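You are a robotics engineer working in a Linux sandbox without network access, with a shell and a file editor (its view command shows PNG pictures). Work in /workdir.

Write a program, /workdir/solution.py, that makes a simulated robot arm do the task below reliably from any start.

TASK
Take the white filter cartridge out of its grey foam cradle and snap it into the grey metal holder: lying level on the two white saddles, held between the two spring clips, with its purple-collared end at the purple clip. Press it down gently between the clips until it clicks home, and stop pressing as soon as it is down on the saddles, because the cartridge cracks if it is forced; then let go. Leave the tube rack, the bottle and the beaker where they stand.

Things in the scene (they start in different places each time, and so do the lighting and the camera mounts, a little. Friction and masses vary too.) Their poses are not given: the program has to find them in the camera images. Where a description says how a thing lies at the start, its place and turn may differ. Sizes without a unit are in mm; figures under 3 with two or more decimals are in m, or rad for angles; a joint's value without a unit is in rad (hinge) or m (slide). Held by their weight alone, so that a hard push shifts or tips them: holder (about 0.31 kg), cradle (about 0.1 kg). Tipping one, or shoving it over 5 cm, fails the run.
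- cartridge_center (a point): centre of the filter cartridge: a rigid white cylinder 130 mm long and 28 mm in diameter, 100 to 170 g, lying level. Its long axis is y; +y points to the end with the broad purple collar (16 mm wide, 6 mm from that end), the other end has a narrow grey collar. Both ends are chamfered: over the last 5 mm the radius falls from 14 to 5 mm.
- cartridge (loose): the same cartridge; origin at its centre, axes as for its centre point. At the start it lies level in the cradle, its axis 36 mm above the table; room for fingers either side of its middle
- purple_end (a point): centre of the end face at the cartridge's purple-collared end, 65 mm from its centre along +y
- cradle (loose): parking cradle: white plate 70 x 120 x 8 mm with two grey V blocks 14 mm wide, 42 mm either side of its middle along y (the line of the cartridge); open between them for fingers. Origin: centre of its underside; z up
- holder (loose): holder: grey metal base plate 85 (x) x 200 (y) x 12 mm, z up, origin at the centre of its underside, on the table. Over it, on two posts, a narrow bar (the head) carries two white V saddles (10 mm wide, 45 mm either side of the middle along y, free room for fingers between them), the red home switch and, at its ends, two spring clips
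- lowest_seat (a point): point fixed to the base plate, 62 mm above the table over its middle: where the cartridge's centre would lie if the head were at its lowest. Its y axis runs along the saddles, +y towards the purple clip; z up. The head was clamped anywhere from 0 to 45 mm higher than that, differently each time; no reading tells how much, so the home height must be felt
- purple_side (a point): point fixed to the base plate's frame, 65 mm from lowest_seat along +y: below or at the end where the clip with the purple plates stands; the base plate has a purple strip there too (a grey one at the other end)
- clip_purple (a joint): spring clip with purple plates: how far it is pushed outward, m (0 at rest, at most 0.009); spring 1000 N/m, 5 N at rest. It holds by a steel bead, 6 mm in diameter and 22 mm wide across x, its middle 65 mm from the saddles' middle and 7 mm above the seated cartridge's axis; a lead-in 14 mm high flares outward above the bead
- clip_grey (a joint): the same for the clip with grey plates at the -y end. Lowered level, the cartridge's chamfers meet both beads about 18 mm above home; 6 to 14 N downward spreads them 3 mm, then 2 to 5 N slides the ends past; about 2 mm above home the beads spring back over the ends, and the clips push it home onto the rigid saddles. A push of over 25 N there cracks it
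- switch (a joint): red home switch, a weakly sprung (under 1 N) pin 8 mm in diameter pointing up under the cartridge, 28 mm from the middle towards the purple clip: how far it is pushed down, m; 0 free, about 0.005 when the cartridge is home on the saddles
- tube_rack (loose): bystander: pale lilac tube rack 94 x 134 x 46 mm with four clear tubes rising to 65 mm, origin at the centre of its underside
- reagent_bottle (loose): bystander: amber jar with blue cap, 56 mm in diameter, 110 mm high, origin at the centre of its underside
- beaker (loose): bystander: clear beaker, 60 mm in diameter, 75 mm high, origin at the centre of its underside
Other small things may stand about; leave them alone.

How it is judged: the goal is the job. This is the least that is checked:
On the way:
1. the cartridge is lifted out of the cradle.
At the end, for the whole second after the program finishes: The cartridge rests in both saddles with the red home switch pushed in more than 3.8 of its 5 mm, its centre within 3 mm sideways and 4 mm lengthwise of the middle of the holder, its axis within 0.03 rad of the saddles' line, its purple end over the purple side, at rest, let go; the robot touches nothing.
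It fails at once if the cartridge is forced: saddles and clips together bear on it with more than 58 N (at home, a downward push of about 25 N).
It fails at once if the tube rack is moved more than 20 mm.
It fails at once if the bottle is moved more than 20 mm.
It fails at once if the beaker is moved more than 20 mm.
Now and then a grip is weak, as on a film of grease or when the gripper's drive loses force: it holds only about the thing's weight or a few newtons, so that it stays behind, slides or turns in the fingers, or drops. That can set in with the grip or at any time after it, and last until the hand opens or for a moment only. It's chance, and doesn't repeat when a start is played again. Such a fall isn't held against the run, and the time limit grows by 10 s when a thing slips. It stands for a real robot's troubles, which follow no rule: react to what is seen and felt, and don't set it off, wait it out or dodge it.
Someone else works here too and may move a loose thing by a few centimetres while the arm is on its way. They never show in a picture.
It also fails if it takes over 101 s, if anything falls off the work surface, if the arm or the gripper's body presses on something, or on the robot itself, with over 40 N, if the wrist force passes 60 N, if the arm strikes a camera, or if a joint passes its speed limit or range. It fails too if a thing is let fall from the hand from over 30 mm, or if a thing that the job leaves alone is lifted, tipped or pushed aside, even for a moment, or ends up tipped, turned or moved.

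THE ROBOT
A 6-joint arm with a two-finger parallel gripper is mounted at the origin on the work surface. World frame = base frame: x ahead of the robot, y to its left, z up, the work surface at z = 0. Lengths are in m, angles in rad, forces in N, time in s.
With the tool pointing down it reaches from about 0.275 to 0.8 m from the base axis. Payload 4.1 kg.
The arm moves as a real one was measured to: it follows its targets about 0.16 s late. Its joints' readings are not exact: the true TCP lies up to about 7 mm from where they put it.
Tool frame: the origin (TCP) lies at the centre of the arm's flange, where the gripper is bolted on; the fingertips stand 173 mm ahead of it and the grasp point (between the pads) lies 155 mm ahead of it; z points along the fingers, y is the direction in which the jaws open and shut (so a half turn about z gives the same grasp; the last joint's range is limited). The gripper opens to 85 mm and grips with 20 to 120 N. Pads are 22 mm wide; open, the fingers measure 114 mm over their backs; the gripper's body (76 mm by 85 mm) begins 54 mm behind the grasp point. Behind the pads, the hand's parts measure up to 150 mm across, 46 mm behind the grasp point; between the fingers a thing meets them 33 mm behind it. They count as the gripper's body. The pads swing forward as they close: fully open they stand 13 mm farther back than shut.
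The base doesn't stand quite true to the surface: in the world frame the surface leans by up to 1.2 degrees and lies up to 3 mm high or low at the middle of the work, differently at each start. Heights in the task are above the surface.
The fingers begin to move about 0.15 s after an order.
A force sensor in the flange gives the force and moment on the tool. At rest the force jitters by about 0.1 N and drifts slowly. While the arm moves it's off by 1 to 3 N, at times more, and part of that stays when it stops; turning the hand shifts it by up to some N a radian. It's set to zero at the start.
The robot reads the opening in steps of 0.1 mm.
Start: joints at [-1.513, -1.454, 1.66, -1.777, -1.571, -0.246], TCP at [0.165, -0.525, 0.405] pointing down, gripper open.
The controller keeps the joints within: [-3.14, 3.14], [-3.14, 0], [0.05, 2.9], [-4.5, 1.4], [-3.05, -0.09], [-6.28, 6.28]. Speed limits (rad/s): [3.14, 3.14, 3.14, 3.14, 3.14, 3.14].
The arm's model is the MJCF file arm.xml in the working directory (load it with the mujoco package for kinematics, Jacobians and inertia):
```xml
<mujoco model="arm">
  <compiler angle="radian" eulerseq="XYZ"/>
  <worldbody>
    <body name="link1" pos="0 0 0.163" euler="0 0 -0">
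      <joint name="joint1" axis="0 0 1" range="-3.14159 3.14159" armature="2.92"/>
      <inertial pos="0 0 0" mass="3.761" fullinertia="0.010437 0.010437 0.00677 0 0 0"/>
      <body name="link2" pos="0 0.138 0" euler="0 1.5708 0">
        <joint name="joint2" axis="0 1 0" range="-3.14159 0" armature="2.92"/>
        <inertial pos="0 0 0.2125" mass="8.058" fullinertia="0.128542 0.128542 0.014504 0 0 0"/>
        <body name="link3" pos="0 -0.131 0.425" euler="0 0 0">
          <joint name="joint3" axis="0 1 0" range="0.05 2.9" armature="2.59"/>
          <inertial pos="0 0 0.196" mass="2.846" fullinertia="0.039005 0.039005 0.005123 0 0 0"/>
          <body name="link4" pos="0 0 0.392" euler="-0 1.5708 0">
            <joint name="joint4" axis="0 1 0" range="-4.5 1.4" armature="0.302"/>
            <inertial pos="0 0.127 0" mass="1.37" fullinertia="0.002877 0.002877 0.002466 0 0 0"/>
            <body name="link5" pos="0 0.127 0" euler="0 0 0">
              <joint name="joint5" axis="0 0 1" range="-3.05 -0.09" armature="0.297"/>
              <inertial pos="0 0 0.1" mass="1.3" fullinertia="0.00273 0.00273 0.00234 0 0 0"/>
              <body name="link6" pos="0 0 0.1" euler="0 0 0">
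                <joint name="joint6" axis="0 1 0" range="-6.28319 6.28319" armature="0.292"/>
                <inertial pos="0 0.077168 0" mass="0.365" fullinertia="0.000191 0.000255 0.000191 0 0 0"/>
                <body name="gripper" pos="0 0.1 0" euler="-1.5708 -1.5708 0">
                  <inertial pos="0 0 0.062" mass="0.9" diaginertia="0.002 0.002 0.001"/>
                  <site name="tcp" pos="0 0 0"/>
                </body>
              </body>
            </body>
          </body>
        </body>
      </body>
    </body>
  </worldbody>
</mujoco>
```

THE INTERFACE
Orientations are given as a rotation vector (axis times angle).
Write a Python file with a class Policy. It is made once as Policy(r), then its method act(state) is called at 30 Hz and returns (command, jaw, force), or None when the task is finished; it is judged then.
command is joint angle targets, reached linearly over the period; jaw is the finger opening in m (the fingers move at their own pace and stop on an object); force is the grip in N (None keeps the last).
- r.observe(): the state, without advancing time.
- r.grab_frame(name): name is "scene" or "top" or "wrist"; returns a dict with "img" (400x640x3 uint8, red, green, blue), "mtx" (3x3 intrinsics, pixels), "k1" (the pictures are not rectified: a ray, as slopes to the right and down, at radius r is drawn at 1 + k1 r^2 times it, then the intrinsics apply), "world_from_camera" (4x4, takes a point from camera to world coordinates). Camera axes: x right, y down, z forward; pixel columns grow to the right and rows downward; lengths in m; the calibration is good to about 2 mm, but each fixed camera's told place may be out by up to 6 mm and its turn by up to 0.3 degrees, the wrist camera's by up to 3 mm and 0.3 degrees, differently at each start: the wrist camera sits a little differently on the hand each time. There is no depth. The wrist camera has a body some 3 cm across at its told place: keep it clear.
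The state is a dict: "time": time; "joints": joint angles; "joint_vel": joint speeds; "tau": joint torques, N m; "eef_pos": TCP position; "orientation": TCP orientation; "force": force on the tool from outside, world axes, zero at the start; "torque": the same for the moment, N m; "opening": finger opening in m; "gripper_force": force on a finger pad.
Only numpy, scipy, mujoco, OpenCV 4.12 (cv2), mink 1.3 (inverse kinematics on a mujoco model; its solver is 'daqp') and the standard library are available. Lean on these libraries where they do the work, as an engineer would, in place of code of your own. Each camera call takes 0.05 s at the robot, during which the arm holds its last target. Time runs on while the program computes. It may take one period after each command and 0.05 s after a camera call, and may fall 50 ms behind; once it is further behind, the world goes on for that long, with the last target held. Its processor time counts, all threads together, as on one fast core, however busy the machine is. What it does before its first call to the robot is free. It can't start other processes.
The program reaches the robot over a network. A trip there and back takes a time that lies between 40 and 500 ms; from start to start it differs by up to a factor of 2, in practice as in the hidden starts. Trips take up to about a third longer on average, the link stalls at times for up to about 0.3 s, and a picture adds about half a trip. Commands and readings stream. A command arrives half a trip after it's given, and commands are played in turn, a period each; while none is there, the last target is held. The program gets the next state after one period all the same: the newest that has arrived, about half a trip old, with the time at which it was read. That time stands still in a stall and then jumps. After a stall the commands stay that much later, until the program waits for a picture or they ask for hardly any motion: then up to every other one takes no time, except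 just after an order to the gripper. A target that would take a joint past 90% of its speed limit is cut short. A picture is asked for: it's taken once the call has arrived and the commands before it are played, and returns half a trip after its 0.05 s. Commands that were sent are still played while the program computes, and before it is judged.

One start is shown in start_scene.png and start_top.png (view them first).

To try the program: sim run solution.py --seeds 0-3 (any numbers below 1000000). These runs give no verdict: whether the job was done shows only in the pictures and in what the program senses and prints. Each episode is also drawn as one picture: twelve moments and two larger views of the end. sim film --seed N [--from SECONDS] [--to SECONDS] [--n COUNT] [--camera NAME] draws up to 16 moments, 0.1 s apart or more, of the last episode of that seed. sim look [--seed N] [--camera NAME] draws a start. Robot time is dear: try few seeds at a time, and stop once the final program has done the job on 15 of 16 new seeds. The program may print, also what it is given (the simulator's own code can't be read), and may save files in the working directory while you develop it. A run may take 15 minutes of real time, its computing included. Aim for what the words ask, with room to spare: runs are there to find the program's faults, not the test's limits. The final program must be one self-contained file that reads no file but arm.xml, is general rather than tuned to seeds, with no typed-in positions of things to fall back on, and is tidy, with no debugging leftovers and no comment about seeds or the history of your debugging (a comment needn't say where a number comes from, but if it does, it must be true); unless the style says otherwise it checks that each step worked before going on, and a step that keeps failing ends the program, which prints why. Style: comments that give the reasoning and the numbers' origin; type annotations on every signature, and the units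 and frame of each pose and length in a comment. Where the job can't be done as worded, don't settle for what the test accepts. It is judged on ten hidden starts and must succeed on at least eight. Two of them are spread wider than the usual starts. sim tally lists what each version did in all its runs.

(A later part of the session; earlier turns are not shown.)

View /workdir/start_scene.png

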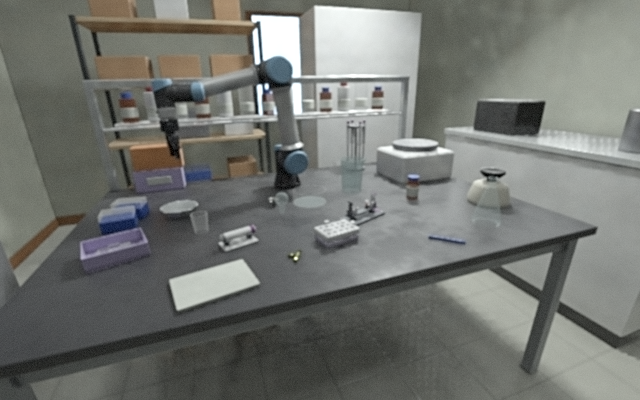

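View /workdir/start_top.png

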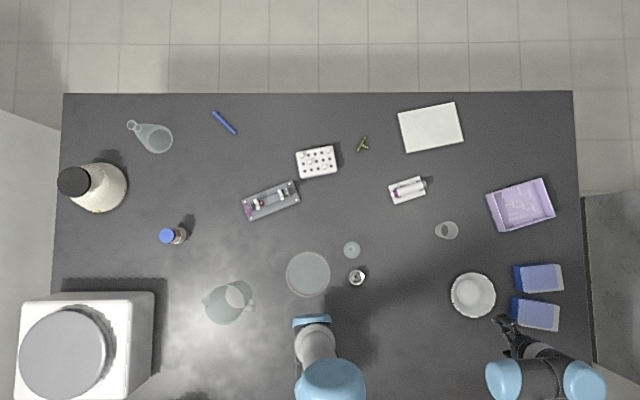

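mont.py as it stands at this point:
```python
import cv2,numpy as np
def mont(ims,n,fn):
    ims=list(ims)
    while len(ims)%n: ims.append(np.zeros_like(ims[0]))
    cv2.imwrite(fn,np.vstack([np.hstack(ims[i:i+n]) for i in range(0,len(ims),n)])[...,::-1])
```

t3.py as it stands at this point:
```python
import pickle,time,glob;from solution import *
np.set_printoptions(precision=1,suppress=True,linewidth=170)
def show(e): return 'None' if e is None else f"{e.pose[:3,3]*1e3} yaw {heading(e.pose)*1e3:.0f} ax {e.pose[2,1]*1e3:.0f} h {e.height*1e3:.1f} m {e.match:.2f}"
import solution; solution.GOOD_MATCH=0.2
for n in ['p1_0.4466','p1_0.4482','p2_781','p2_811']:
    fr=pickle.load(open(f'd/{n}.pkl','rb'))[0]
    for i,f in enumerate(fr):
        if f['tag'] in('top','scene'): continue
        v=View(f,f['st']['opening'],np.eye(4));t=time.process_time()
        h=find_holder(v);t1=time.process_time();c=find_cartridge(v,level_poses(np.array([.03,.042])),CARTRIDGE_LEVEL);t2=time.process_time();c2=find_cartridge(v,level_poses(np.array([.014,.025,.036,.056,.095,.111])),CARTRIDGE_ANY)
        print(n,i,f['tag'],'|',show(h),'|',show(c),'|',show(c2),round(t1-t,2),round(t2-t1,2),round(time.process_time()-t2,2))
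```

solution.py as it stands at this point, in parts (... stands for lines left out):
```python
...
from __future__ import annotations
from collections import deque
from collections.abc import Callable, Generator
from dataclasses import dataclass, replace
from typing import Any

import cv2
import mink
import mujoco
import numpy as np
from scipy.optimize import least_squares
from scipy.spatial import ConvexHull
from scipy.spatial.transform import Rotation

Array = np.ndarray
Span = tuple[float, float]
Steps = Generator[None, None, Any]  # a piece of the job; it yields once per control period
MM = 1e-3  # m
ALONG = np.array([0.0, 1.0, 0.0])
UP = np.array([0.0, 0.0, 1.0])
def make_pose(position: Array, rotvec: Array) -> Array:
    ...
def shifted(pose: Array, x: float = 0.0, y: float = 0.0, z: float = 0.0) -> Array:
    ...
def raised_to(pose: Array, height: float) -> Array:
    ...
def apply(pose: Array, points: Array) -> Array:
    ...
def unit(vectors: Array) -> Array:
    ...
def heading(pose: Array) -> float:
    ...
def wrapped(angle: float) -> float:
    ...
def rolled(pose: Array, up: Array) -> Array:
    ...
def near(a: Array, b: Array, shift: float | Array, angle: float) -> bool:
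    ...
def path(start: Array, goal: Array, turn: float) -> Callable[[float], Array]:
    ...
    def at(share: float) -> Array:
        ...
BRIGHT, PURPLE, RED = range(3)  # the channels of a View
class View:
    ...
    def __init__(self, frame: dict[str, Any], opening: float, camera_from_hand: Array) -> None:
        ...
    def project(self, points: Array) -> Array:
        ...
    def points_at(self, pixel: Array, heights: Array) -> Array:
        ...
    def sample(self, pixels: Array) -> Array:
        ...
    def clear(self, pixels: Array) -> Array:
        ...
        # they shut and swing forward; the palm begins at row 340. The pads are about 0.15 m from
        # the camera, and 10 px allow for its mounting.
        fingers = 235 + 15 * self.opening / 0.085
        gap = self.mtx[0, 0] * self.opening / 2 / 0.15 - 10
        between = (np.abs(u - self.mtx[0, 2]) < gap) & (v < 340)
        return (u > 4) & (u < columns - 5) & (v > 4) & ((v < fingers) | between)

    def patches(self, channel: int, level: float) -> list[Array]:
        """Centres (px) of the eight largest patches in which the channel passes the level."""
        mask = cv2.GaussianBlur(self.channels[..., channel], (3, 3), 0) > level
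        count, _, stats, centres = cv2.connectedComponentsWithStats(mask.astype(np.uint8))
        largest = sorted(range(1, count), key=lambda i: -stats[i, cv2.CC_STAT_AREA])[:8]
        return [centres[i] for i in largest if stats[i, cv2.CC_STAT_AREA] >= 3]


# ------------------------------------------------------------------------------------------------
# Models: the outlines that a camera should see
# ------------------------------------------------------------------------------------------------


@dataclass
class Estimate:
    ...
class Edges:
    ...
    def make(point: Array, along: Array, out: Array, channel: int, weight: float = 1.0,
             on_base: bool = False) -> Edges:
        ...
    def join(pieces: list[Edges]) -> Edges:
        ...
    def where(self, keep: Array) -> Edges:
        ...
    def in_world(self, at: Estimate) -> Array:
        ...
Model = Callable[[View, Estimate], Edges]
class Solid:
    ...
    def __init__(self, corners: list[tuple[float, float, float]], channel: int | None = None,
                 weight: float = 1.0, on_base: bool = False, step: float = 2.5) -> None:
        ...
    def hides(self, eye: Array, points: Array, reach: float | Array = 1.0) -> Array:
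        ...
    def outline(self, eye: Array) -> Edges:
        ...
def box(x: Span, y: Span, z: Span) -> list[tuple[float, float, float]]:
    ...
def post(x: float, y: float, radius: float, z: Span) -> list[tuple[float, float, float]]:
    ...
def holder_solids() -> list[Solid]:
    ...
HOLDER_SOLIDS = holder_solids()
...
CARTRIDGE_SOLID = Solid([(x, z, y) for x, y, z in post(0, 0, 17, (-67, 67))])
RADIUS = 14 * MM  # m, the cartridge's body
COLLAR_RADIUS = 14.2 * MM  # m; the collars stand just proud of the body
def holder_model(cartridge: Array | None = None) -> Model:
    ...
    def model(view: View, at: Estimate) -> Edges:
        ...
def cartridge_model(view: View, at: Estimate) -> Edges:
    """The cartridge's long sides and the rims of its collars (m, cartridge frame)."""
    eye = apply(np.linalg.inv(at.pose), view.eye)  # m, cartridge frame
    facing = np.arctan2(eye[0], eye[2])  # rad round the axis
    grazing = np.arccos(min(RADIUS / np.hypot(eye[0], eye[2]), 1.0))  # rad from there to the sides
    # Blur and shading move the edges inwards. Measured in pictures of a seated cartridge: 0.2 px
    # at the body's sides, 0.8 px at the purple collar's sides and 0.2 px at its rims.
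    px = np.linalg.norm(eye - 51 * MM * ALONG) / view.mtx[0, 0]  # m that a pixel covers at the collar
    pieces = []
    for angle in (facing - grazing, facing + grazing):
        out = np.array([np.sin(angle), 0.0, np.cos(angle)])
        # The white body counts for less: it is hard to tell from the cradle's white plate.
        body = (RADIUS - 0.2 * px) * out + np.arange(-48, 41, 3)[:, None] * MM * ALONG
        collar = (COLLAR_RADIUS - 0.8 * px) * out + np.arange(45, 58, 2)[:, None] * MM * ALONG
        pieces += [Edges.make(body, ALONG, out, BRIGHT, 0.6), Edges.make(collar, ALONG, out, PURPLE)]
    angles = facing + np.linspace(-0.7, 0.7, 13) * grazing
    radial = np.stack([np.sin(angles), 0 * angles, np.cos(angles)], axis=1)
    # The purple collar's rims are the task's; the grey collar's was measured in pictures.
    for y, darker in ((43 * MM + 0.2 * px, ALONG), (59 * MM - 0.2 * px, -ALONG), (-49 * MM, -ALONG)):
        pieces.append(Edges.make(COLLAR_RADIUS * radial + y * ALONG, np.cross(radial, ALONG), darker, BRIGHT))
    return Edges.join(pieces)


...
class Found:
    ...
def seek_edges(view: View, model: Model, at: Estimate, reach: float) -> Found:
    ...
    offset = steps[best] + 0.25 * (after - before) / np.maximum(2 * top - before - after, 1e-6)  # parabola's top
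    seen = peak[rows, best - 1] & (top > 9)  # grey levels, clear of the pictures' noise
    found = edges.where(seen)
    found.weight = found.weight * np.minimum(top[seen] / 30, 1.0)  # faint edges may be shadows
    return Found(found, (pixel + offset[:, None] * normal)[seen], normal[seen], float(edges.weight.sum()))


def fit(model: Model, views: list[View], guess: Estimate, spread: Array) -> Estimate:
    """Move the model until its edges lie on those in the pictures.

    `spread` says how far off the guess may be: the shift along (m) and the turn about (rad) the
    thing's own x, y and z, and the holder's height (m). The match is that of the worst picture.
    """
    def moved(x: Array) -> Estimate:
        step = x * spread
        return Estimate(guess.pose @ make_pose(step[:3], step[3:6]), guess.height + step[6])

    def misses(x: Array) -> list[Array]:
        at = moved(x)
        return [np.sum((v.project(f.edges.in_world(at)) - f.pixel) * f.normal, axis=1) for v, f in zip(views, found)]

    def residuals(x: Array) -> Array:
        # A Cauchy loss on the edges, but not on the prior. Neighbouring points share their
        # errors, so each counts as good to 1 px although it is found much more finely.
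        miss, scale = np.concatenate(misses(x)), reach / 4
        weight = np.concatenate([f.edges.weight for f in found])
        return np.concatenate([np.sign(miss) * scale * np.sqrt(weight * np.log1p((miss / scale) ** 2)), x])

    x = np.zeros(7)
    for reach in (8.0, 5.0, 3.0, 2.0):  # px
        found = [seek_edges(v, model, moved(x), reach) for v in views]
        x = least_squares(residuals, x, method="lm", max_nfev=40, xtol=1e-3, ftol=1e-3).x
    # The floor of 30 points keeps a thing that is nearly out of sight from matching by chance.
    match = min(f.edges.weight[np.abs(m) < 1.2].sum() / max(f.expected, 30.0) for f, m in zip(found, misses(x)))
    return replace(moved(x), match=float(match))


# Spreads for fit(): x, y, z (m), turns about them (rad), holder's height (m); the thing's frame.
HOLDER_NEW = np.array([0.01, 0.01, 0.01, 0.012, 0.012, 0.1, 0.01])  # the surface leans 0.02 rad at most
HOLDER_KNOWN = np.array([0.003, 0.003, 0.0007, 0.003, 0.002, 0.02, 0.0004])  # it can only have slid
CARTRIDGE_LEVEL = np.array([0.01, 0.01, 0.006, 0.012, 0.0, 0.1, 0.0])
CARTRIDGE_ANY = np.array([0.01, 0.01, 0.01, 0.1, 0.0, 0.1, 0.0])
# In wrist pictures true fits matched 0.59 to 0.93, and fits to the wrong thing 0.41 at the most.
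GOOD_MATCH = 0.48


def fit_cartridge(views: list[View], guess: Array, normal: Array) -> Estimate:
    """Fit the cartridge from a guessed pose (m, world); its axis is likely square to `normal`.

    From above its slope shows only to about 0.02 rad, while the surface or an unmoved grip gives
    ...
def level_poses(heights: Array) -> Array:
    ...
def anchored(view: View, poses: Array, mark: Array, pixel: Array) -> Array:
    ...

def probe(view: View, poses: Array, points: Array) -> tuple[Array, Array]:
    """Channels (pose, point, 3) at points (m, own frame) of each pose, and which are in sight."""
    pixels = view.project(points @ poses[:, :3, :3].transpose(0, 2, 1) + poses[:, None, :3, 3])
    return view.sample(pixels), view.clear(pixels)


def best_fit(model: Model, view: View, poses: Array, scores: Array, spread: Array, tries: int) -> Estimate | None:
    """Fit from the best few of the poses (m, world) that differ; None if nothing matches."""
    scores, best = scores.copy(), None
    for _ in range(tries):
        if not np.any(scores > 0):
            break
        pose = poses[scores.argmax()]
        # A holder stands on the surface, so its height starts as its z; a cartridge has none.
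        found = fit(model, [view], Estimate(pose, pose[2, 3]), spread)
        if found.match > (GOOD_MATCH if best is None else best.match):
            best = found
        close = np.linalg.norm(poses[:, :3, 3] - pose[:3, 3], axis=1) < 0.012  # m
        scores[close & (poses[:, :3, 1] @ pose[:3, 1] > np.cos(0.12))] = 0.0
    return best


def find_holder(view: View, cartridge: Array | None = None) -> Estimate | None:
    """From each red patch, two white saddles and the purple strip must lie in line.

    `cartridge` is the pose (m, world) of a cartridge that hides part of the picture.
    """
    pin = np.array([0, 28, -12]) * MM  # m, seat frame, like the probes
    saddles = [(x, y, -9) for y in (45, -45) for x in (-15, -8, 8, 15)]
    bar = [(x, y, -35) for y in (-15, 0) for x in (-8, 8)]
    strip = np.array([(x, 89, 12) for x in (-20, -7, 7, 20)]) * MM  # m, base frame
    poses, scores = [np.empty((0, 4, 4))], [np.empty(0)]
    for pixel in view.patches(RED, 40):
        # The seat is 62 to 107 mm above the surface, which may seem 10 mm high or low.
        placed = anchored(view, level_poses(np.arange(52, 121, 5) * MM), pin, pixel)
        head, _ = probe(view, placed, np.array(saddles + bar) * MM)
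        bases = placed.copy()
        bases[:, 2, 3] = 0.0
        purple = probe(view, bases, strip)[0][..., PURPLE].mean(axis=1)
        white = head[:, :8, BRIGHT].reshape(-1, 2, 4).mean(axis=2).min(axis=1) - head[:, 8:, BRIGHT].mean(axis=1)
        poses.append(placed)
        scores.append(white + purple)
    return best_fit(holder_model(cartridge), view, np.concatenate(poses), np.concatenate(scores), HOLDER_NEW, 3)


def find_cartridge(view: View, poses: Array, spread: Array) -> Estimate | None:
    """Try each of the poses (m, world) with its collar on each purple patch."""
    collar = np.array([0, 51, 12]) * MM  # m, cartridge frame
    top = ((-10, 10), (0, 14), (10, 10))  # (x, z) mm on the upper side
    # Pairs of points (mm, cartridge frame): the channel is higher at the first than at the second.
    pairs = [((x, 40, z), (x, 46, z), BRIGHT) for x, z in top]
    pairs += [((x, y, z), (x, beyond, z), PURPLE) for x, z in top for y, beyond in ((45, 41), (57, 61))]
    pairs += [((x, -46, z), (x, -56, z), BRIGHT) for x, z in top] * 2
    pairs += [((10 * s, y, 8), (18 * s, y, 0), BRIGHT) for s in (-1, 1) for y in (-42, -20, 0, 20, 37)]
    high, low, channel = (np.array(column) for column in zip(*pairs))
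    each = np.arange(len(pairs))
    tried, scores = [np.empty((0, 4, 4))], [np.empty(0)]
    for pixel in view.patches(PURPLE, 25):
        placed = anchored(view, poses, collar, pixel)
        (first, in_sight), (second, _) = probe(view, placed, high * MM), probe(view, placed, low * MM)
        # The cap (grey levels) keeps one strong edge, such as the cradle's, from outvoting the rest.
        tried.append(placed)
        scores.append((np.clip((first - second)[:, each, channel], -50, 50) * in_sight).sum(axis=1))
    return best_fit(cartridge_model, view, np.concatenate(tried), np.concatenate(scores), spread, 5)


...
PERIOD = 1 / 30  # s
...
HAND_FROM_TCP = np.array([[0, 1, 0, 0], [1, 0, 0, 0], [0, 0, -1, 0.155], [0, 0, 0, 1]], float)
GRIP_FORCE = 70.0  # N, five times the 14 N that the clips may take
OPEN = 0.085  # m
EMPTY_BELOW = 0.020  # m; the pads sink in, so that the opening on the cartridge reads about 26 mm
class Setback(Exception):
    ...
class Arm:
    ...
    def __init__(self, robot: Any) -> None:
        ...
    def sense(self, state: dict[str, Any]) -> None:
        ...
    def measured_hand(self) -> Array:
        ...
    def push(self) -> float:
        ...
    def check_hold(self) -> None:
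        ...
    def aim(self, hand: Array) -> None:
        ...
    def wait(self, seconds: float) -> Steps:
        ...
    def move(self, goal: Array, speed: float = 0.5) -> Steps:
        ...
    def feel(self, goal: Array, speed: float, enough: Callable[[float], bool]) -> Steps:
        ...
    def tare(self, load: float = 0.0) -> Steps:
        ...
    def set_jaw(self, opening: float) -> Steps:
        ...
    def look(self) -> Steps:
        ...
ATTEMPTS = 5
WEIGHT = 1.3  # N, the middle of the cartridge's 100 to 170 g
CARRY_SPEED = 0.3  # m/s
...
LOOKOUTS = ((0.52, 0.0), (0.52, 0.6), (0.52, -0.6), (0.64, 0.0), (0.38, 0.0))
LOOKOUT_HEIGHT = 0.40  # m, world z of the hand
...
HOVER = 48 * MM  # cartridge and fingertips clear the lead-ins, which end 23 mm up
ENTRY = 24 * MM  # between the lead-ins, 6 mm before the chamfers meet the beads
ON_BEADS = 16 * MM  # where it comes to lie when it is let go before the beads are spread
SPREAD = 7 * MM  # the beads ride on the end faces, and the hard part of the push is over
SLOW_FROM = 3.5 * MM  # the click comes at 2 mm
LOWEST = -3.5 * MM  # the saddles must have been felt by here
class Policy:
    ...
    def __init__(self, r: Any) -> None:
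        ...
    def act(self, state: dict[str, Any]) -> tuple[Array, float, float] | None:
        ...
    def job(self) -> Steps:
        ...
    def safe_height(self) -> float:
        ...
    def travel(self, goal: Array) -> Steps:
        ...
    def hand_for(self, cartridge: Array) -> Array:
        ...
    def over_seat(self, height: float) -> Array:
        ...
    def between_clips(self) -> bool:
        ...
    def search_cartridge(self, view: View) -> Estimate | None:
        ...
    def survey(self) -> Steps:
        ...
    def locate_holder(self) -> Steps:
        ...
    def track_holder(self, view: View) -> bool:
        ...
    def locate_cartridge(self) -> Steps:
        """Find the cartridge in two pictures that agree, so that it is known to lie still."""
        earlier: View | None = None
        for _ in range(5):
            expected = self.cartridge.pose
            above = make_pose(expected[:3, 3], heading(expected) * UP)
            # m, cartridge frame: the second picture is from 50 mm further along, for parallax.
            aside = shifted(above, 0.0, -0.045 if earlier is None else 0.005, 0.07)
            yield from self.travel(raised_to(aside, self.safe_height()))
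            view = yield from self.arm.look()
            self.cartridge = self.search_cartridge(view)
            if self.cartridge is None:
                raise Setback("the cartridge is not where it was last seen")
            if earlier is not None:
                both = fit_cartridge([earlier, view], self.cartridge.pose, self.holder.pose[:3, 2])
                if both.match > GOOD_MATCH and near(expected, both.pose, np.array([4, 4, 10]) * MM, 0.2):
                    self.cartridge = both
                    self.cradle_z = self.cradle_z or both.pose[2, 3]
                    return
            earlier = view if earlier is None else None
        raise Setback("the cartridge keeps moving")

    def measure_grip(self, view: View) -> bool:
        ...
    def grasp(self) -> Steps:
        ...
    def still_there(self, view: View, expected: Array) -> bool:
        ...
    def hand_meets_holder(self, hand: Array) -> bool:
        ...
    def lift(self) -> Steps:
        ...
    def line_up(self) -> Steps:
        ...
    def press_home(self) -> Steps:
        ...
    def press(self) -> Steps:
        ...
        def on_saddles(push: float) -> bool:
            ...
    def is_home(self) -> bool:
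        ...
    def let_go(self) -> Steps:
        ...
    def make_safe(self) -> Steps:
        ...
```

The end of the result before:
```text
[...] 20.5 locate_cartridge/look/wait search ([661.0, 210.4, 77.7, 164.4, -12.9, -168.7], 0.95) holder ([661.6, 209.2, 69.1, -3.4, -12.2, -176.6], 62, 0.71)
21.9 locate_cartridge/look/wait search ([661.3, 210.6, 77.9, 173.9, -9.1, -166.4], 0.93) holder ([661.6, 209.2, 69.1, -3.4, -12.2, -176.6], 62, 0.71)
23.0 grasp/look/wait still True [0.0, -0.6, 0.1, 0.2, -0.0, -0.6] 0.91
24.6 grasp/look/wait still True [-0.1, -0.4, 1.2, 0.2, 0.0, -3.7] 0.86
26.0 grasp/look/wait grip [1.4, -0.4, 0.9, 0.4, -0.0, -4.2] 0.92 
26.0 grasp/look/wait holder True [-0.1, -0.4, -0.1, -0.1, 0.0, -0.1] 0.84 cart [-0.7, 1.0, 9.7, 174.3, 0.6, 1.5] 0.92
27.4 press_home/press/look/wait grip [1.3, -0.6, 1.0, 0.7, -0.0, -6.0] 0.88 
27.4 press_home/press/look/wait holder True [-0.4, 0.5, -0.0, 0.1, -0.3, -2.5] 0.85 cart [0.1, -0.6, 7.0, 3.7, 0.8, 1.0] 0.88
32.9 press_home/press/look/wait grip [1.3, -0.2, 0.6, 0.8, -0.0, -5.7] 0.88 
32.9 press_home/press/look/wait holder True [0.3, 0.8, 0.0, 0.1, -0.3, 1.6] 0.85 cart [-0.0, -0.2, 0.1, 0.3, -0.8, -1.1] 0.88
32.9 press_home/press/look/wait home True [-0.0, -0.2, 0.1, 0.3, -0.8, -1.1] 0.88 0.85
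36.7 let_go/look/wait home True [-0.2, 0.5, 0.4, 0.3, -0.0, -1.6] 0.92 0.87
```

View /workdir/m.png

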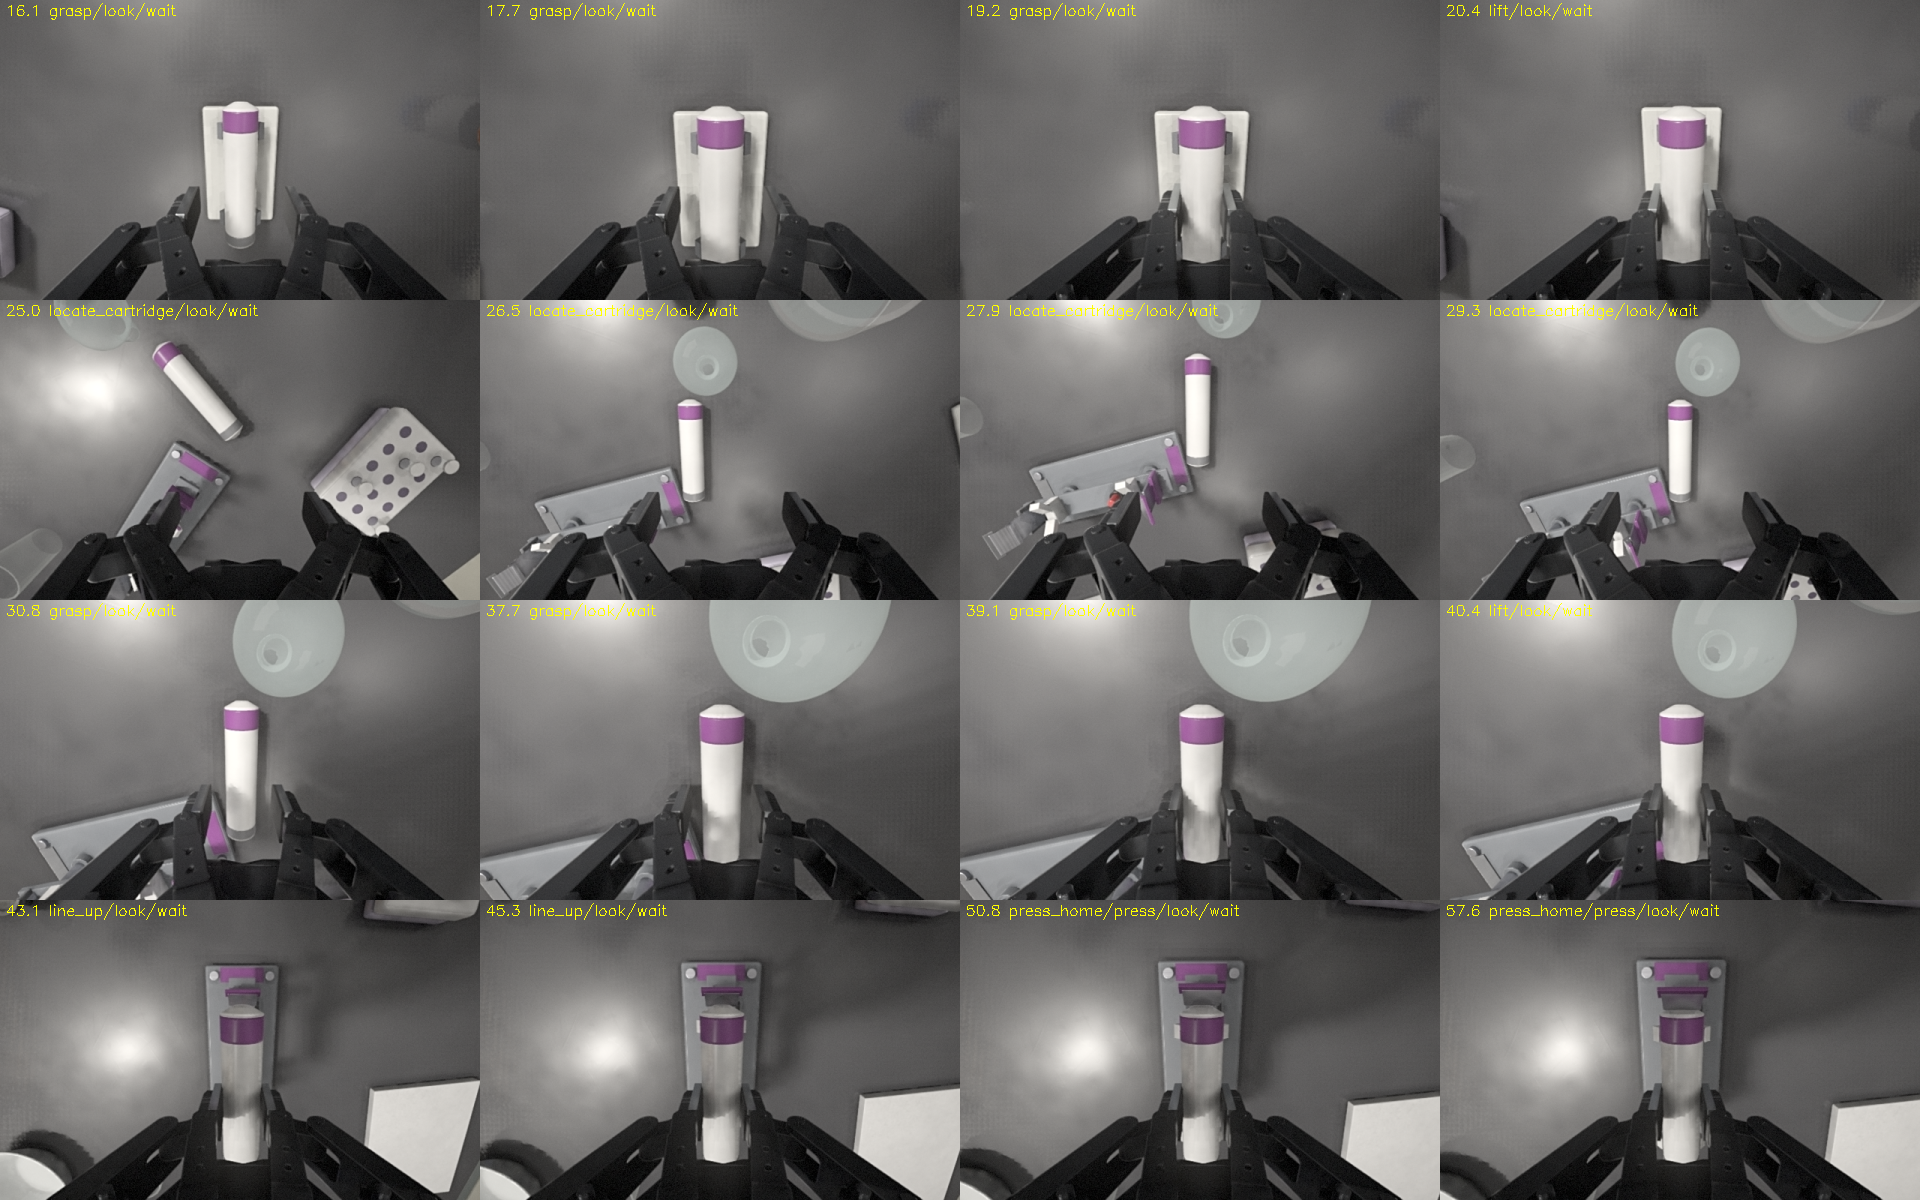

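```bash
cd /workdir; cat > t7.py <<'E'
import pickle,glob;from solution import *;from mont import *
fr,log,notes=pickle.load(open(f'd/r50519.pkl','rb'))
mont([f['img'] for f in fr[1:5]],2,'m.png')
for fn in sorted(glob.glob('d/r*.pkl')):
    fr=pickle.load(open(fn,'rb'))[0];o=[]
    for f in [fr[1],[f for f in fr if f['tag'].startswith('locate_holder')][0],[f for f in fr if f['tag'].startswith('locate_cart')][0]]:
        for gain in (.55,1,1.35):
            g=dict(f);g['img']=np.clip(f['img']*gain*np.array([1.04,1,.96] if gain!=1 else 1.),0,255).astype(np.uint8);v=View(g,.085,np.eye(4))
            if not f['tag'].startswith('locate_cart'): h=find_holder(v);o.append('H%.2f'%(h.match if h else 0))
            if not f['tag'].startswith('locate_hold'): h=find_cartridge(v,level_poses(np.array([.03,.042])),CARTRIDGE_LEVEL);o.append('C%.2f'%(h.match if h else 0))
        o.append('|')
    print(fn,*o,[round(float(cv2.GaussianBlur(View(fr[1],.085,np.eye(4)).channels[...,2],(3,3),0)[:250].max()))])
E
OMP_NUM_THREADS=1 python t7.py
```

View /workdir/m.png

```text
d/r18914.pkl H0.00 C0.72 H0.93 C0.86 H0.94 C0.77 | H0.71 H0.88 H0.91 | C0.70 C0.84 C0.76 | [67]
d/r2982.pkl H0.74 C0.00 H0.85 C0.67 H0.87 C0.67 | H0.73 H0.85 H0.90 | C0.69 C0.84 C0.82 | [72]
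d/r30192.pkl H0.75 C0.00 H0.88 C0.86 H0.91 C0.74 | H0.80 H0.90 H0.00 | C0.65 C0.77 C0.78 | [70]
d/r39911.pkl H0.00 C0.00 H0.85 C0.91 H0.84 C0.86 | H0.84 H0.93 H0.92 | C0.69 C0.81 C0.74 | [64]
d/r39958.pkl H0.74 C0.00 H0.87 C0.75 H0.90 C0.76 | H0.74 H0.84 H0.88 | C0.00 C0.69 C0.73 | [72]
d/r41059.pkl H0.00 C0.00 H0.87 C0.77 H0.91 C0.70 | H0.74 H0.87 H0.90 | C0.63 C0.76 C0.71 | [61]
d/r45741.pkl H0.00 C0.00 H0.88 C0.89 H0.90 C0.65 | H0.64 H0.75 H0.78 | C0.00 C0.71 C0.66 | [68]
d/r48251.pkl H0.00 C0.00 H0.86 C0.79 H0.88 C0.72 | H0.76 H0.89 H0.90 | C0.70 C0.81 C0.74 | [66]
d/r50519.pkl H0.00 C0.00 H0.00 C0.84 H0.00 C0.83 | H0.73 H0.87 H0.90 | C0.71 C0.83 C0.79 | [65]
d/r55677.pkl H0.67 C0.77 H0.80 C0.90 H0.86 C0.77 | H0.69 H0.83 H0.87 | C0.49 C0.71 C0.70 | [75]
d/r65041.pkl H0.00 C0.00 H0.79 C0.78 H0.85 C0.78 | H0.72 H0.84 H0.88 | C0.67 C0.83 C0.80 | [54]
d/r71365.pkl H0.76 C0.67 H0.88 C0.79 H0.90 C0.66 | H0.74 H0.84 H0.76 | C0.00 C0.68 C0.73 | [67]
d/r95044.pkl H0.00 C0.00 H0.85 C0.69 H0.87 C0.69 | H0.74 H0.88 H0.91 | C0.00 C0.70 C0.76 | [67]
d/r96667.pkl H0.00 C0.79 H0.79 C0.92 H0.83 C0.84 | H0.81 H0.90 H0.92 | C0.65 C0.78 C0.76 | [61]
```

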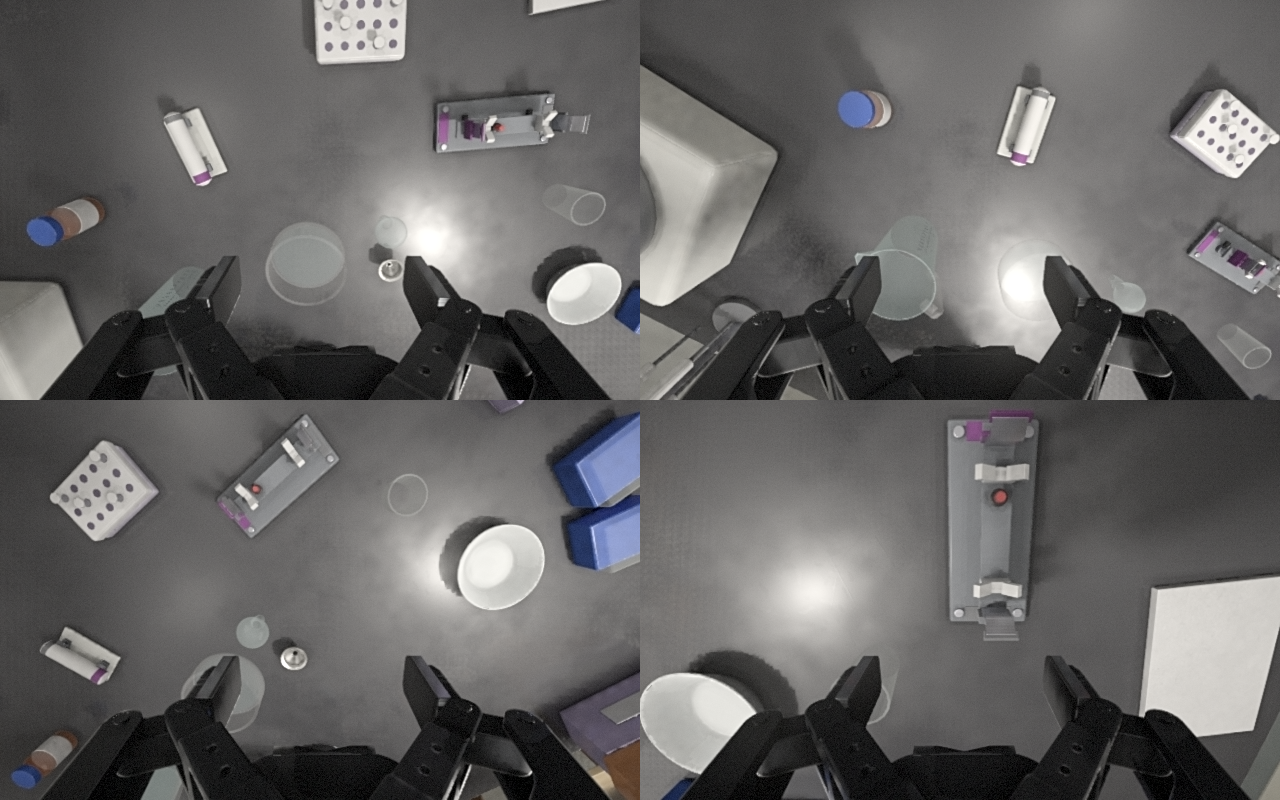

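```bash
cd /workdir; cat > t8.py <<'E'
import pickle,glob,solution;from solution import *
np.set_printoptions(precision=1,suppress=True,linewidth=170)
_f=fit
def f2(m,v,g,s):
    e=_f(m,v,g,s);print(g.pose[:3,3]*1e3,round(heading(g.pose),2),'->',e.pose[:3,3]*1e3,round(heading(e.pose),2),round(e.height*1e3),round(e.match,2));return e
solution.fit=f2
fr=pickle.load(open(f'd/r50519.pkl','rb'))[0];v=View(fr[1],.085,np.eye(4));print(v.patches(RED,40));find_holder(v);find_holder(View(fr[3],.085,np.eye(4)))
fr=pickle.load(open(f'd/r30192.pkl','rb'))[0];g=dict(fr[2]);g['img']=np.clip(g['img']*1.35*np.array([1.04,1,.96]),0,255).astype(np.uint8);v=View(g,.085,np.eye(4));print(v.patches(RED,40));find_holder(v);find_holder(View(fr[2],.085,np.eye(4)))
E
python t8.py
```

```text
[array([499.8, 127.4])]
[ 570.3 -254.5   87. ] -2.93 -> [ 573.6 -249.4   96.3] -3.04 90 0.27
[ 573.6 -247.8   97. ] -3.04 -> [ 573.9 -244.7  104. ] -3.04 97 0.28
[ 568.3 -261.1   77. ] -2.88 -> [ 573.4 -252.8   90.3] -3.04 84 0.26
[ 574.3 -306.8  107. ] 0.1 -> [ 575.5 -305.3  100. ] 0.09 92 0.91
[ 577.  -304.8   92. ] 0.1 -> [ 575.6 -305.2   99.4] 0.09 90 0.9
[ 579.7 -302.8   77. ] 0.1 -> [ 575.7 -305.2   98.7] 0.09 89 0.91
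[array([426.4, 124.9])]
[621.2 118.5 112. ] 1.26 -> [623.8 117.2 115.1] 1.24 116 0.17
[629.5 114.9  87. ] 1.2 -> [634.6 113.4  76.8] 1.2 92 0.24
[626.9 109.7  87. ] 0.99 -> [629.7 108.4  82.3] 0.98 86 0.2
[602.5  96.3  77. ] -0.16 -> [602.5  96.2  80.4] -0.15 77 0.9
[621.2 118.4 112. ] 1.26 -> [623.8 117.  114.7] 1.24 116 0.15
[629.  113.5  87. ] 1.15 -> [636.9 111.4  67.6] 1.15 80 0.24
```

```bash
cd /workdir; python - <<'E'
s=open('solution.py').read()
def rep(a,b):
    global s
    assert s.count(a)==1,(s.count(a),a); s=s.replace(a,b)
a=s.index('    def patches(');b=s.index('\n\n# ------',a)
s=s[:a]+'''    def patches(self, channel: int, level: float) -> list[Array]:
        """Centres (px) of the six strongest patches in which the channel passes the level."""
        smooth = cv2.GaussianBlur(self.channels[..., channel], (3, 3), 0)
        labels, count = ndimage.label(smooth > level)
        if count == 0:
            return []
        peaks = ndimage.maximum(smooth, labels, np.arange(1, count + 1))
        strongest = np.argsort(peaks)[::-1][:6] + 1
        return [np.array(centre[::-1]) for centre in ndimage.center_of_mass(smooth - level, labels, strongest)]
'''+s[b:]
rep("from scipy.optimize","from scipy import ndimage\nfrom scipy.optimize")
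rep("view.patches(RED, 40):","view.patches(RED, 25):  # the switch reads 54 or more from the lookout")
rep("view.patches(PURPLE, 25):","view.patches(PURPLE, 15):  # greys read under 10, the collar about 40 or more")
rep('''        bases = placed.copy()
        bases[:, 2, 3] = 0.0
        purple = probe(view, bases, strip)[0][..., PURPLE].mean(axis=1)
''','''        bases = placed.copy()
        bases[:, 2, 3] = 0.0
        purple = probe(view, bases, strip)[0][..., PURPLE].reshape(-1, 3, 4).mean(axis=2).max(axis=1)
''')
rep('''    strip = np.array([(x, 89, 12) for x in (-20, -7, 7, 20)]) * MM  # m, base frame''','''    # m, base frame; at three heights, as the surface may seem 10 mm high or low.
    strip = np.array([(x, 89, z) for z in (4, 12, 20) for x in (-20, -7, 7, 20)]) * MM''')
rep('''        # The seat is 62 to 107 mm above the surface, which may seem 10 mm high or low.
''','''        # The seat is 62 to 107 mm above the surface.
''')
rep('''        scores.append(white + purple)''','''        # A product of capped parts (grey levels), so that something very white alone does not win.
        scores.append(np.clip(white, 0, 70) * np.clip(purple, 2, 40))''')
rep("HOLDER_NEW, 3)","HOLDER_NEW)");rep("spread, 5)","spread)")
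rep("spread: Array, tries: int)","spread: Array)")
rep("Fit from the best few of","Fit from the best five of")
rep("for _ in range(tries):","for _ in range(5):")
rep('''            best = found
''','''            best = found
        if found.match > 0.8:  # no wrong fit comes near this
            break
''')
rep("axis=1) < 0.012  # m","axis=1) < 0.02  # m; the fit would get there")
open('solution.py','w').write(s)
E
OMP_NUM_THREADS=1 python t7.py;  OMP_NUM_THREADS=1 python t3.py | cut -c1-230 | awk 'NR%2==0'
```

```text
d/r18914.pkl H0.83 C0.72 H0.93 C0.86 H0.87 C0.77 | H0.71 H0.88 H0.91 | C0.70 C0.84 C0.76 | [67]
d/r2982.pkl H0.73 C0.59 H0.85 C0.67 H0.87 C0.67 | H0.73 H0.85 H0.90 | C0.69 C0.84 C0.82 | [72]
d/r30192.pkl H0.75 C0.75 H0.88 C0.85 H0.91 C0.74 | H0.80 H0.90 H0.92 | C0.65 C0.77 C0.78 | [70]
d/r39911.pkl H0.75 C0.81 H0.85 C0.91 H0.84 C0.86 | H0.84 H0.93 H0.92 | C0.69 C0.81 C0.74 | [64]
d/r39958.pkl H0.74 C0.67 H0.87 C0.74 H0.90 C0.76 | H0.74 H0.84 H0.87 | C0.61 C0.69 C0.73 | [72]
d/r41059.pkl H0.76 C0.61 H0.87 C0.77 H0.91 C0.59 | H0.74 H0.87 H0.90 | C0.63 C0.76 C0.71 | [61]
d/r45741.pkl H0.78 C0.73 H0.88 C0.89 H0.87 C0.58 | H0.64 H0.75 H0.78 | C0.60 C0.71 C0.66 | [68]
d/r48251.pkl H0.74 C0.67 H0.86 C0.79 H0.88 C0.72 | H0.76 H0.88 H0.90 | C0.70 C0.81 C0.73 | [66]
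d/r50519.pkl H0.63 C0.75 H0.75 C0.83 H0.80 C0.83 | H0.74 H0.87 H0.90 | C0.71 C0.83 C0.79 | [65]
d/r55677.pkl H0.67 C0.77 H0.80 C0.90 H0.86 C0.77 | H0.69 H0.83 H0.87 | C0.58 C0.71 C0.70 | [75]
d/r65041.pkl H0.67 C0.62 H0.79 C0.78 H0.85 C0.78 | H0.72 H0.84 H0.87 | C0.67 C0.83 C0.80 | [54]
d/r71365.pkl H0.76 C0.67 H0.88 C0.78 H0.85 C0.65 | H0.74 H0.83 H0.76 | C0.62 C0.68 C0.72 | [67]
d/r95044.pkl H0.71 C0.62 H0.85 C0.69 H0.87 C0.68 | H0.74 H0.88 H0.91 | C0.62 C0.70 C0.76 | [67]
d/r96667.pkl H0.70 C0.79 H0.79 C0.92 H0.82 C0.84 | H0.81 H0.90 H0.92 | C0.65 C0.78 C0.76 | [61]
p1_0.4466 3 h | [554.5 112.8  87.8] yaw -238 ax 11 h 80.4 m 0.91 | [560.4 136.8  40.3] yaw -239 ax -0 h 42.0 m 0.37 | [564.5 153.7  38.3] yaw -240 ax -21 h 36.0 m 0.32 0.11 0.22 0.28
p1_0.4466 5 h | [554.5 113.2  87.5] yaw -237 ax 13 h 79.3 m 0.92 | [569.6 144.7  34.1] yaw -236 ax 1 h 42.0 m 0.28 | [543.5 136.4 106. ] yaw -229 ax 30 h 111.0 m 0.44 0.1 0.29 0.47
p1_0.4466 7 h | [551.  113.7  87.4] yaw -236 ax 16 h 79.4 m 0.83 | None | [571.7 131.3 115.3] yaw -234 ax 6 h 111.0 m 0.46 0.09 0.24 0.24
p1_0.4466 9 h | [552.2 117.2  87.6] yaw -236 ax 13 h 79.2 m 0.82 | [534.9 144.   43.8] yaw -242 ax 1 h 42.0 m 0.32 | [535.8 115.7  90. ] yaw -226 ax -77 h 95.0 m 0.44 0.1 0.27 0.26
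p1_0.4466 11 c | None | [ 525.4 -238.6   39.5] yaw 1394 ax -8 h 30.0 m 0.81 | [ 525.5 -238.6   39.1] yaw 1394 ax -27 h 36.0 m 0.81 0.0 0.05 0.06
p1_0.4466 13 c | None | [ 525.5 -238.4   39.7] yaw 1393 ax -8 h 30.0 m 0.78 | [ 525.8 -238.4   39. ] yaw 1393 ax -20 h 36.0 m 0.78 0.0 0.19 0.26
p1_0.4482 2 over | [ 571.1 -166.6   97.5] yaw 369 ax 3 h 95.2 m 0.84 | [536.5 134.1  38. ] yaw 937 ax 2 h 30.0 m 0.76 | [536.4 134.6  36.6] yaw 943 ax 30 h 25.0 m 0.77 0.1 0.21 0.26
p1_0.4482 4 h | [ 569.9 -171.5   97.9] yaw 369 ax -1 h 94.3 m 0.90 | None | None 0.09 0.27 0.26
p1_0.4482 6 h | [ 570.3 -171.3   98.1] yaw 369 ax -1 h 94.1 m 0.83 | [ 529.4 -134.2   43.7] yaw 363 ax 1 h 42.0 m 0.24 | [ 545.1 -140.4   16.3] yaw 370 ax -5 h 14.0 m 0.29 0.1 0.25 0.35
p1_0.4482 8 h | [ 568.7 -168.7   98.2] yaw 368 ax 2 h 94.5 m 0.87 | [ 532.4 -149.7   30.9] yaw 364 ax 0 h 30.0 m 0.37 | [ 573.7 -155.2  112.3] yaw 365 ax -11 h 111.0 m 0.36 0.09 0.21 0.27
p1_0.4482 10 c | None | [539.2 129.9  38.4] yaw 934 ax -6 h 30.0 m 0.70 | [540.  129.4  36.2] yaw 933 ax -37 h 25.0 m 0.70 0.0 0.26 0.26
p1_0.4482 12 c | None | [537.7 129.4  39.9] yaw 929 ax -2 h 30.0 m 0.83 | [537.7 129.3  40.1] yaw 923 ax -12 h 14.0 m 0.83 0.0 0.05 0.07
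p1_0.4482 14 c | None | [535.9 130.7  39.1] yaw 943 ax -3 h 30.0 m 0.69 | [535.9 130.6  39.1] yaw 948 ax -13 h 14.0 m 0.69 0.0 0.2 0.22
p2_781 1 c1 | None | [ 526.  -238.9   39.9] yaw 1393 ax -7 h 30.0 m 0.79 | [ 526.2 -239.1   38.7] yaw 1399 ax -38 h 14.0 m 0.79 0.0 0.23 0.23
p2_781 3 c3 | None | [ 524.3 -235.5   38.7] yaw 1415 ax 0 h 30.0 m 0.81 | [ 524.2 -235.5   38.8] yaw 1415 ax 1 h 25.0 m 0.82 0.0 0.06 0.08
p2_781 5 lift | None | [ 421.3 -219.5   76. ] yaw -1627 ax 9 h 42.0 m 0.59 | [ 522.8 -225.2   76.9] yaw 1518 ax 8 h 56.0 m 0.77 0.0 0.28 0.31
p2_781 7 h | [553.9 111.7  87.2] yaw -237 ax 13 h 78.8 m 0.88 | None | [572.  124.1 116.4] yaw -260 ax 63 h 111.0 m 0.39 0.1 0.24 0.29
p2_781 9 hover | None | [551.3 105.   43.8] yaw -354 ax -0 h 42.0 m 0.33 | [558.  115.4 139. ] yaw -351 ax 18 h 111.0 m 0.81 0.0 0.33 0.09
p2_781 11 pre | None | [547.3 106.3  52.3] yaw -353 ax -2 h 42.0 m 0.37 | [552.  113.6 119.7] yaw -351 ax 12 h 111.0 m 0.86 0.0 0.28 0.08
p2_781 13 open | None | [541.4 108.   25.2] yaw -505 ax 2 h 30.0 m 0.42 | [544.6 114.1  93.1] yaw -502 ax -48 h 95.0 m 0.89 0.0 0.27 0.07
p2_781 15 end | [555.5 112.6  87.4] yaw -227 ax 12 h 79.3 m 0.89 | [560.5 144.1  39.6] yaw -241 ax 1 h 42.0 m 0.26 | [568.7 126.8 115.1] yaw -255 ax -77 h 111.0 m 0.24 0.11 0.28 0.33
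p2_811 1 c1 | None | [538.6 129.1  38.6] yaw 937 ax -6 h 30.0 m 0.77 | [538.7 128.8  37.7] yaw 942 ax -30 h 36.0 m 0.77 0.0 0.2 0.25
p2_811 3 c3 | None | [538.4 129.7  38.3] yaw 934 ax 1 h 30.0 m 0.59 | [538.3 129.8  38. ] yaw 934 ax 9 h 14.0 m 0.59 0.0 0.21 0.22
p2_811 5 lift | None | [537.1 127.5  76. ] yaw 915 ax 3 h 42.0 m 0.70 | [537.2 128.7  78.5] yaw 931 ax 1 h 95.0 m 0.68 0.0 0.21 0.22
p2_811 7 h | [ 570.1 -172.4   97.5] yaw 369 ax 0 h 93.9 m 0.86 | None | [ 576.4 -153.   107.9] yaw 345 ax 45 h 111.0 m 0.28 0.1 0.27 0.4
p2_811 9 hover | None | None | [ 569.2 -171.2  143.7] yaw 367 ax 21 h 111.0 m 0.78 0.0 0.26 0.27
p2_811 11 pre | None | None | [ 570.6 -171.3  123.4] yaw 368 ax 16 h 111.0 m 0.81 0.0 0.26 0.06
p2_811 13 open | None | [ 566.3 -188.5   45. ] yaw 367 ax 0 h 42.0 m 0.34 | [ 571.  -172.2  114.5] yaw 368 ax -5 h 111.0 m 0.76 0.0 0.3 0.22
p2_811 15 end | None | [ 541.5 -181.5   41.1] yaw 367 ax 1 h 42.0 m 0.39 | [ 571.1 -172.4  115.4] yaw 373 ax -11 h 111.0 m 0.85 0.0 0.25 0.06
```

```bash
cd /workdir; cat > t9.py <<'E'
import pickle,glob,sys,types,numpy as np
w=sys.argv[1]
m=types.ModuleType('m');sys.modules['m']=m;exec(open('solution.py').read().replace('out, BRIGHT, 0.6)',f'out, BRIGHT, {w})').replace('GOOD_MATCH = 0.48','GOOD_MATCH = 0.1'),m.__dict__)
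F=[];T=[]
for n in['p1_0.4466','p1_0.4482']:
    for f in pickle.load(open(f'd/{n}.pkl','rb'))[0][3:10]: F.append((f,.09))
for fn in sorted(glob.glob('d/r*.pkl')):
    fr=pickle.load(open(fn,'rb'))[0]
    F.append(([f for f in fr if f['tag'].startswith('locate_holder')][0],.09));T+=[fr[1]]+[f for f in fr if f['tag'].startswith(('grasp','lift'))][:4]+[f for f in fr if f['tag'].startswith('line')][:1]
o=[]
for f,z in F:
    v=m.View(f,.085,np.eye(4));h=m.find_holder(v);e=m.find_cartridge(v,m.level_poses(np.array([.016,.027,.038,.058,h.pose[2,3],h.pose[2,3]+.016])),m.CARTRIDGE_ANY)
    if e and np.linalg.norm(e.pose[:2,3]-h.pose[:2,3])<.16: o.append(e.match)
t=[]
for f in T:
    v=m.View(f,f['st']['opening'],np.eye(4));z=.038 if not f['tag'].startswith(('lift','line')) else f['st']['eef_pos'][2]-.155
    e=m.find_cartridge(v,m.level_poses(np.array([z-.005,z+.005])),m.CARTRIDGE_ANY);t.append(e.match if e else 0)
print(w,'false',np.round(sorted(o)[-5:],2),'true',np.round(sorted(t)[:8],2))
E
for w in 0.6 0.4 0.3; do OMP_NUM_THREADS=1 python t9.py $w & done; wait
python - <<'E'
import pickle,glob;from solution import *
o=[]
for fn in sorted(glob.glob('d/r*.pkl')):
    fr,_,notes=pickle.load(open(fn,'rb'));o+=[float(n.split('] ')[1].split()[0]) for n in notes if 'holder True' in n]
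print(sorted(o)[:8])
E
```

```text
0.4 false [0.35 0.35 0.4  0.41 0.41] true [0.57 0.62 0.63 0.64 0.65 0.67 0.68 0.7 ]
0.3 false [0.35 0.36 0.4  0.41 0.43] true [0.59 0.65 0.65 0.67 0.67 0.69 0.7  0.72]
0.6 false [0.4  0.41 0.43 0.43 0.44] true [0.53 0.57 0.59 0.6  0.62 0.63 0.64 0.66]
[0.62, 0.63, 0.63, 0.65, 0.66, 0.67, 0.67, 0.68]
```

```bash
cd /workdir; python - <<'E'
s=open('solution.py').read()
def rep(a,b):
    global s
    assert s.count(a)==1,(s.count(a),a); s=s.replace(a,b)
rep('out, BRIGHT, 0.6)','out, BRIGHT, 0.4)')
rep('''matched 0.59 to 0.93, and fits to the wrong thing 0.41 at the most.
GOOD_MATCH = 0.48''','''matched 0.57 or more, and fits to the wrong thing 0.41 at the most.
GOOD_MATCH = 0.49''')
open('solution.py','w').write(s)
E
cat > t10.py <<'E'
import pickle,glob;from solution import *
np.set_printoptions(precision=0,suppress=True,linewidth=200)
for fn in sorted(glob.glob('d/r*.pkl')):
    fr,log,_=pickle.load(open(fn,'rb'));l=log[0];cfh=np.linalg.inv(fr[0]['world_from_camera'])@make_pose(fr[0]['st']['eef_pos'],fr[0]['st']['orientation'])@np.linalg.inv(HAND_FROM_TCP)
    V=lambda f:View(f,f['st']['opening'],cfh)
    n=find_holder(V([f for f in fr if f['tag'].startswith('locate_holder')][0])).pose[:3,2]
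    c=[V(f) for f in fr if f['tag'].startswith('locate_cart')][:2];e=find_cartridge(c[1],level_poses(np.array([.03,.042])),CARTRIDGE_LEVEL);e=fit(cartridge_model,c,e,CARTRIDGE_ANY)
    o=[]
    for f in fr:
        if 0.02<f['st']['opening']<.03 and len(o)<7:
            v=V(f);g=fit(cartridge_model,[v],Estimate(v.hand),CARTRIDGE_ANY);o.append((np.linalg.inv(v.hand)@g.pose)[2,1]*1e3)
    pv=V(fr[1]);p=cv2.GaussianBlur(pv.channels[...,1],(3,3),0);u=pv.project(apply(e.pose,np.array([0,.051,.012]))).astype(int)
    print(fn,round(e.pose[:3,1]@n*1e3),np.array(o),'collar',round(p[u[1]-6:u[1]+7,u[0]-6:u[0]+7].max()),'grey',round(np.percentile(p,95)))
E
python t10.py
```

```text
d/r18914.pkl -2 [26. 29. 17. 25. 27. 15. 17.] collar 59 grey 0
d/r2982.pkl -6 [16. 21.  5.  3.  3.  1.] collar 41 grey 0
d/r30192.pkl -7 [12. 30. 18. 22. 27. 14.] collar 41 grey 0
d/r39911.pkl -15 [ 1.  5.  2. -6.  0.  4.] collar 48 grey 0
d/r39958.pkl -10 [ 7.  2.  9.  1.  3. 17.] collar 47 grey 0
d/r41059.pkl -17 [13. 13. 14.  1.  8. 20.] collar 47 grey 0
d/r45741.pkl -6 [18. 22. 15. 13.  9. 12.] collar 46 grey 0
d/r48251.pkl -12 [12.  5. 15. 20.  4. -8. -2.] collar 50 grey 0
d/r50519.pkl -19 [-6.  5.  3.  1.  3. -3.  1.] collar 51 grey 0
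d/r55677.pkl -7 [24. 22. 12.  4. 10. -6. -6.] collar 53 grey 0
d/r65041.pkl -12 [23. 31. 35. 23. 17. 23. 19.] collar 49 grey 0
d/r71365.pkl -7 [16. 20.  2. 29. 45. 31.] collar 62 grey 0
d/r95044.pkl -11 [-6. -6.  4. -4.  6. 10.] collar 48 grey 0
d/r96667.pkl -16 [  2.  12. -13. -15. -17. -25. -16.] collar 57 grey 0
```

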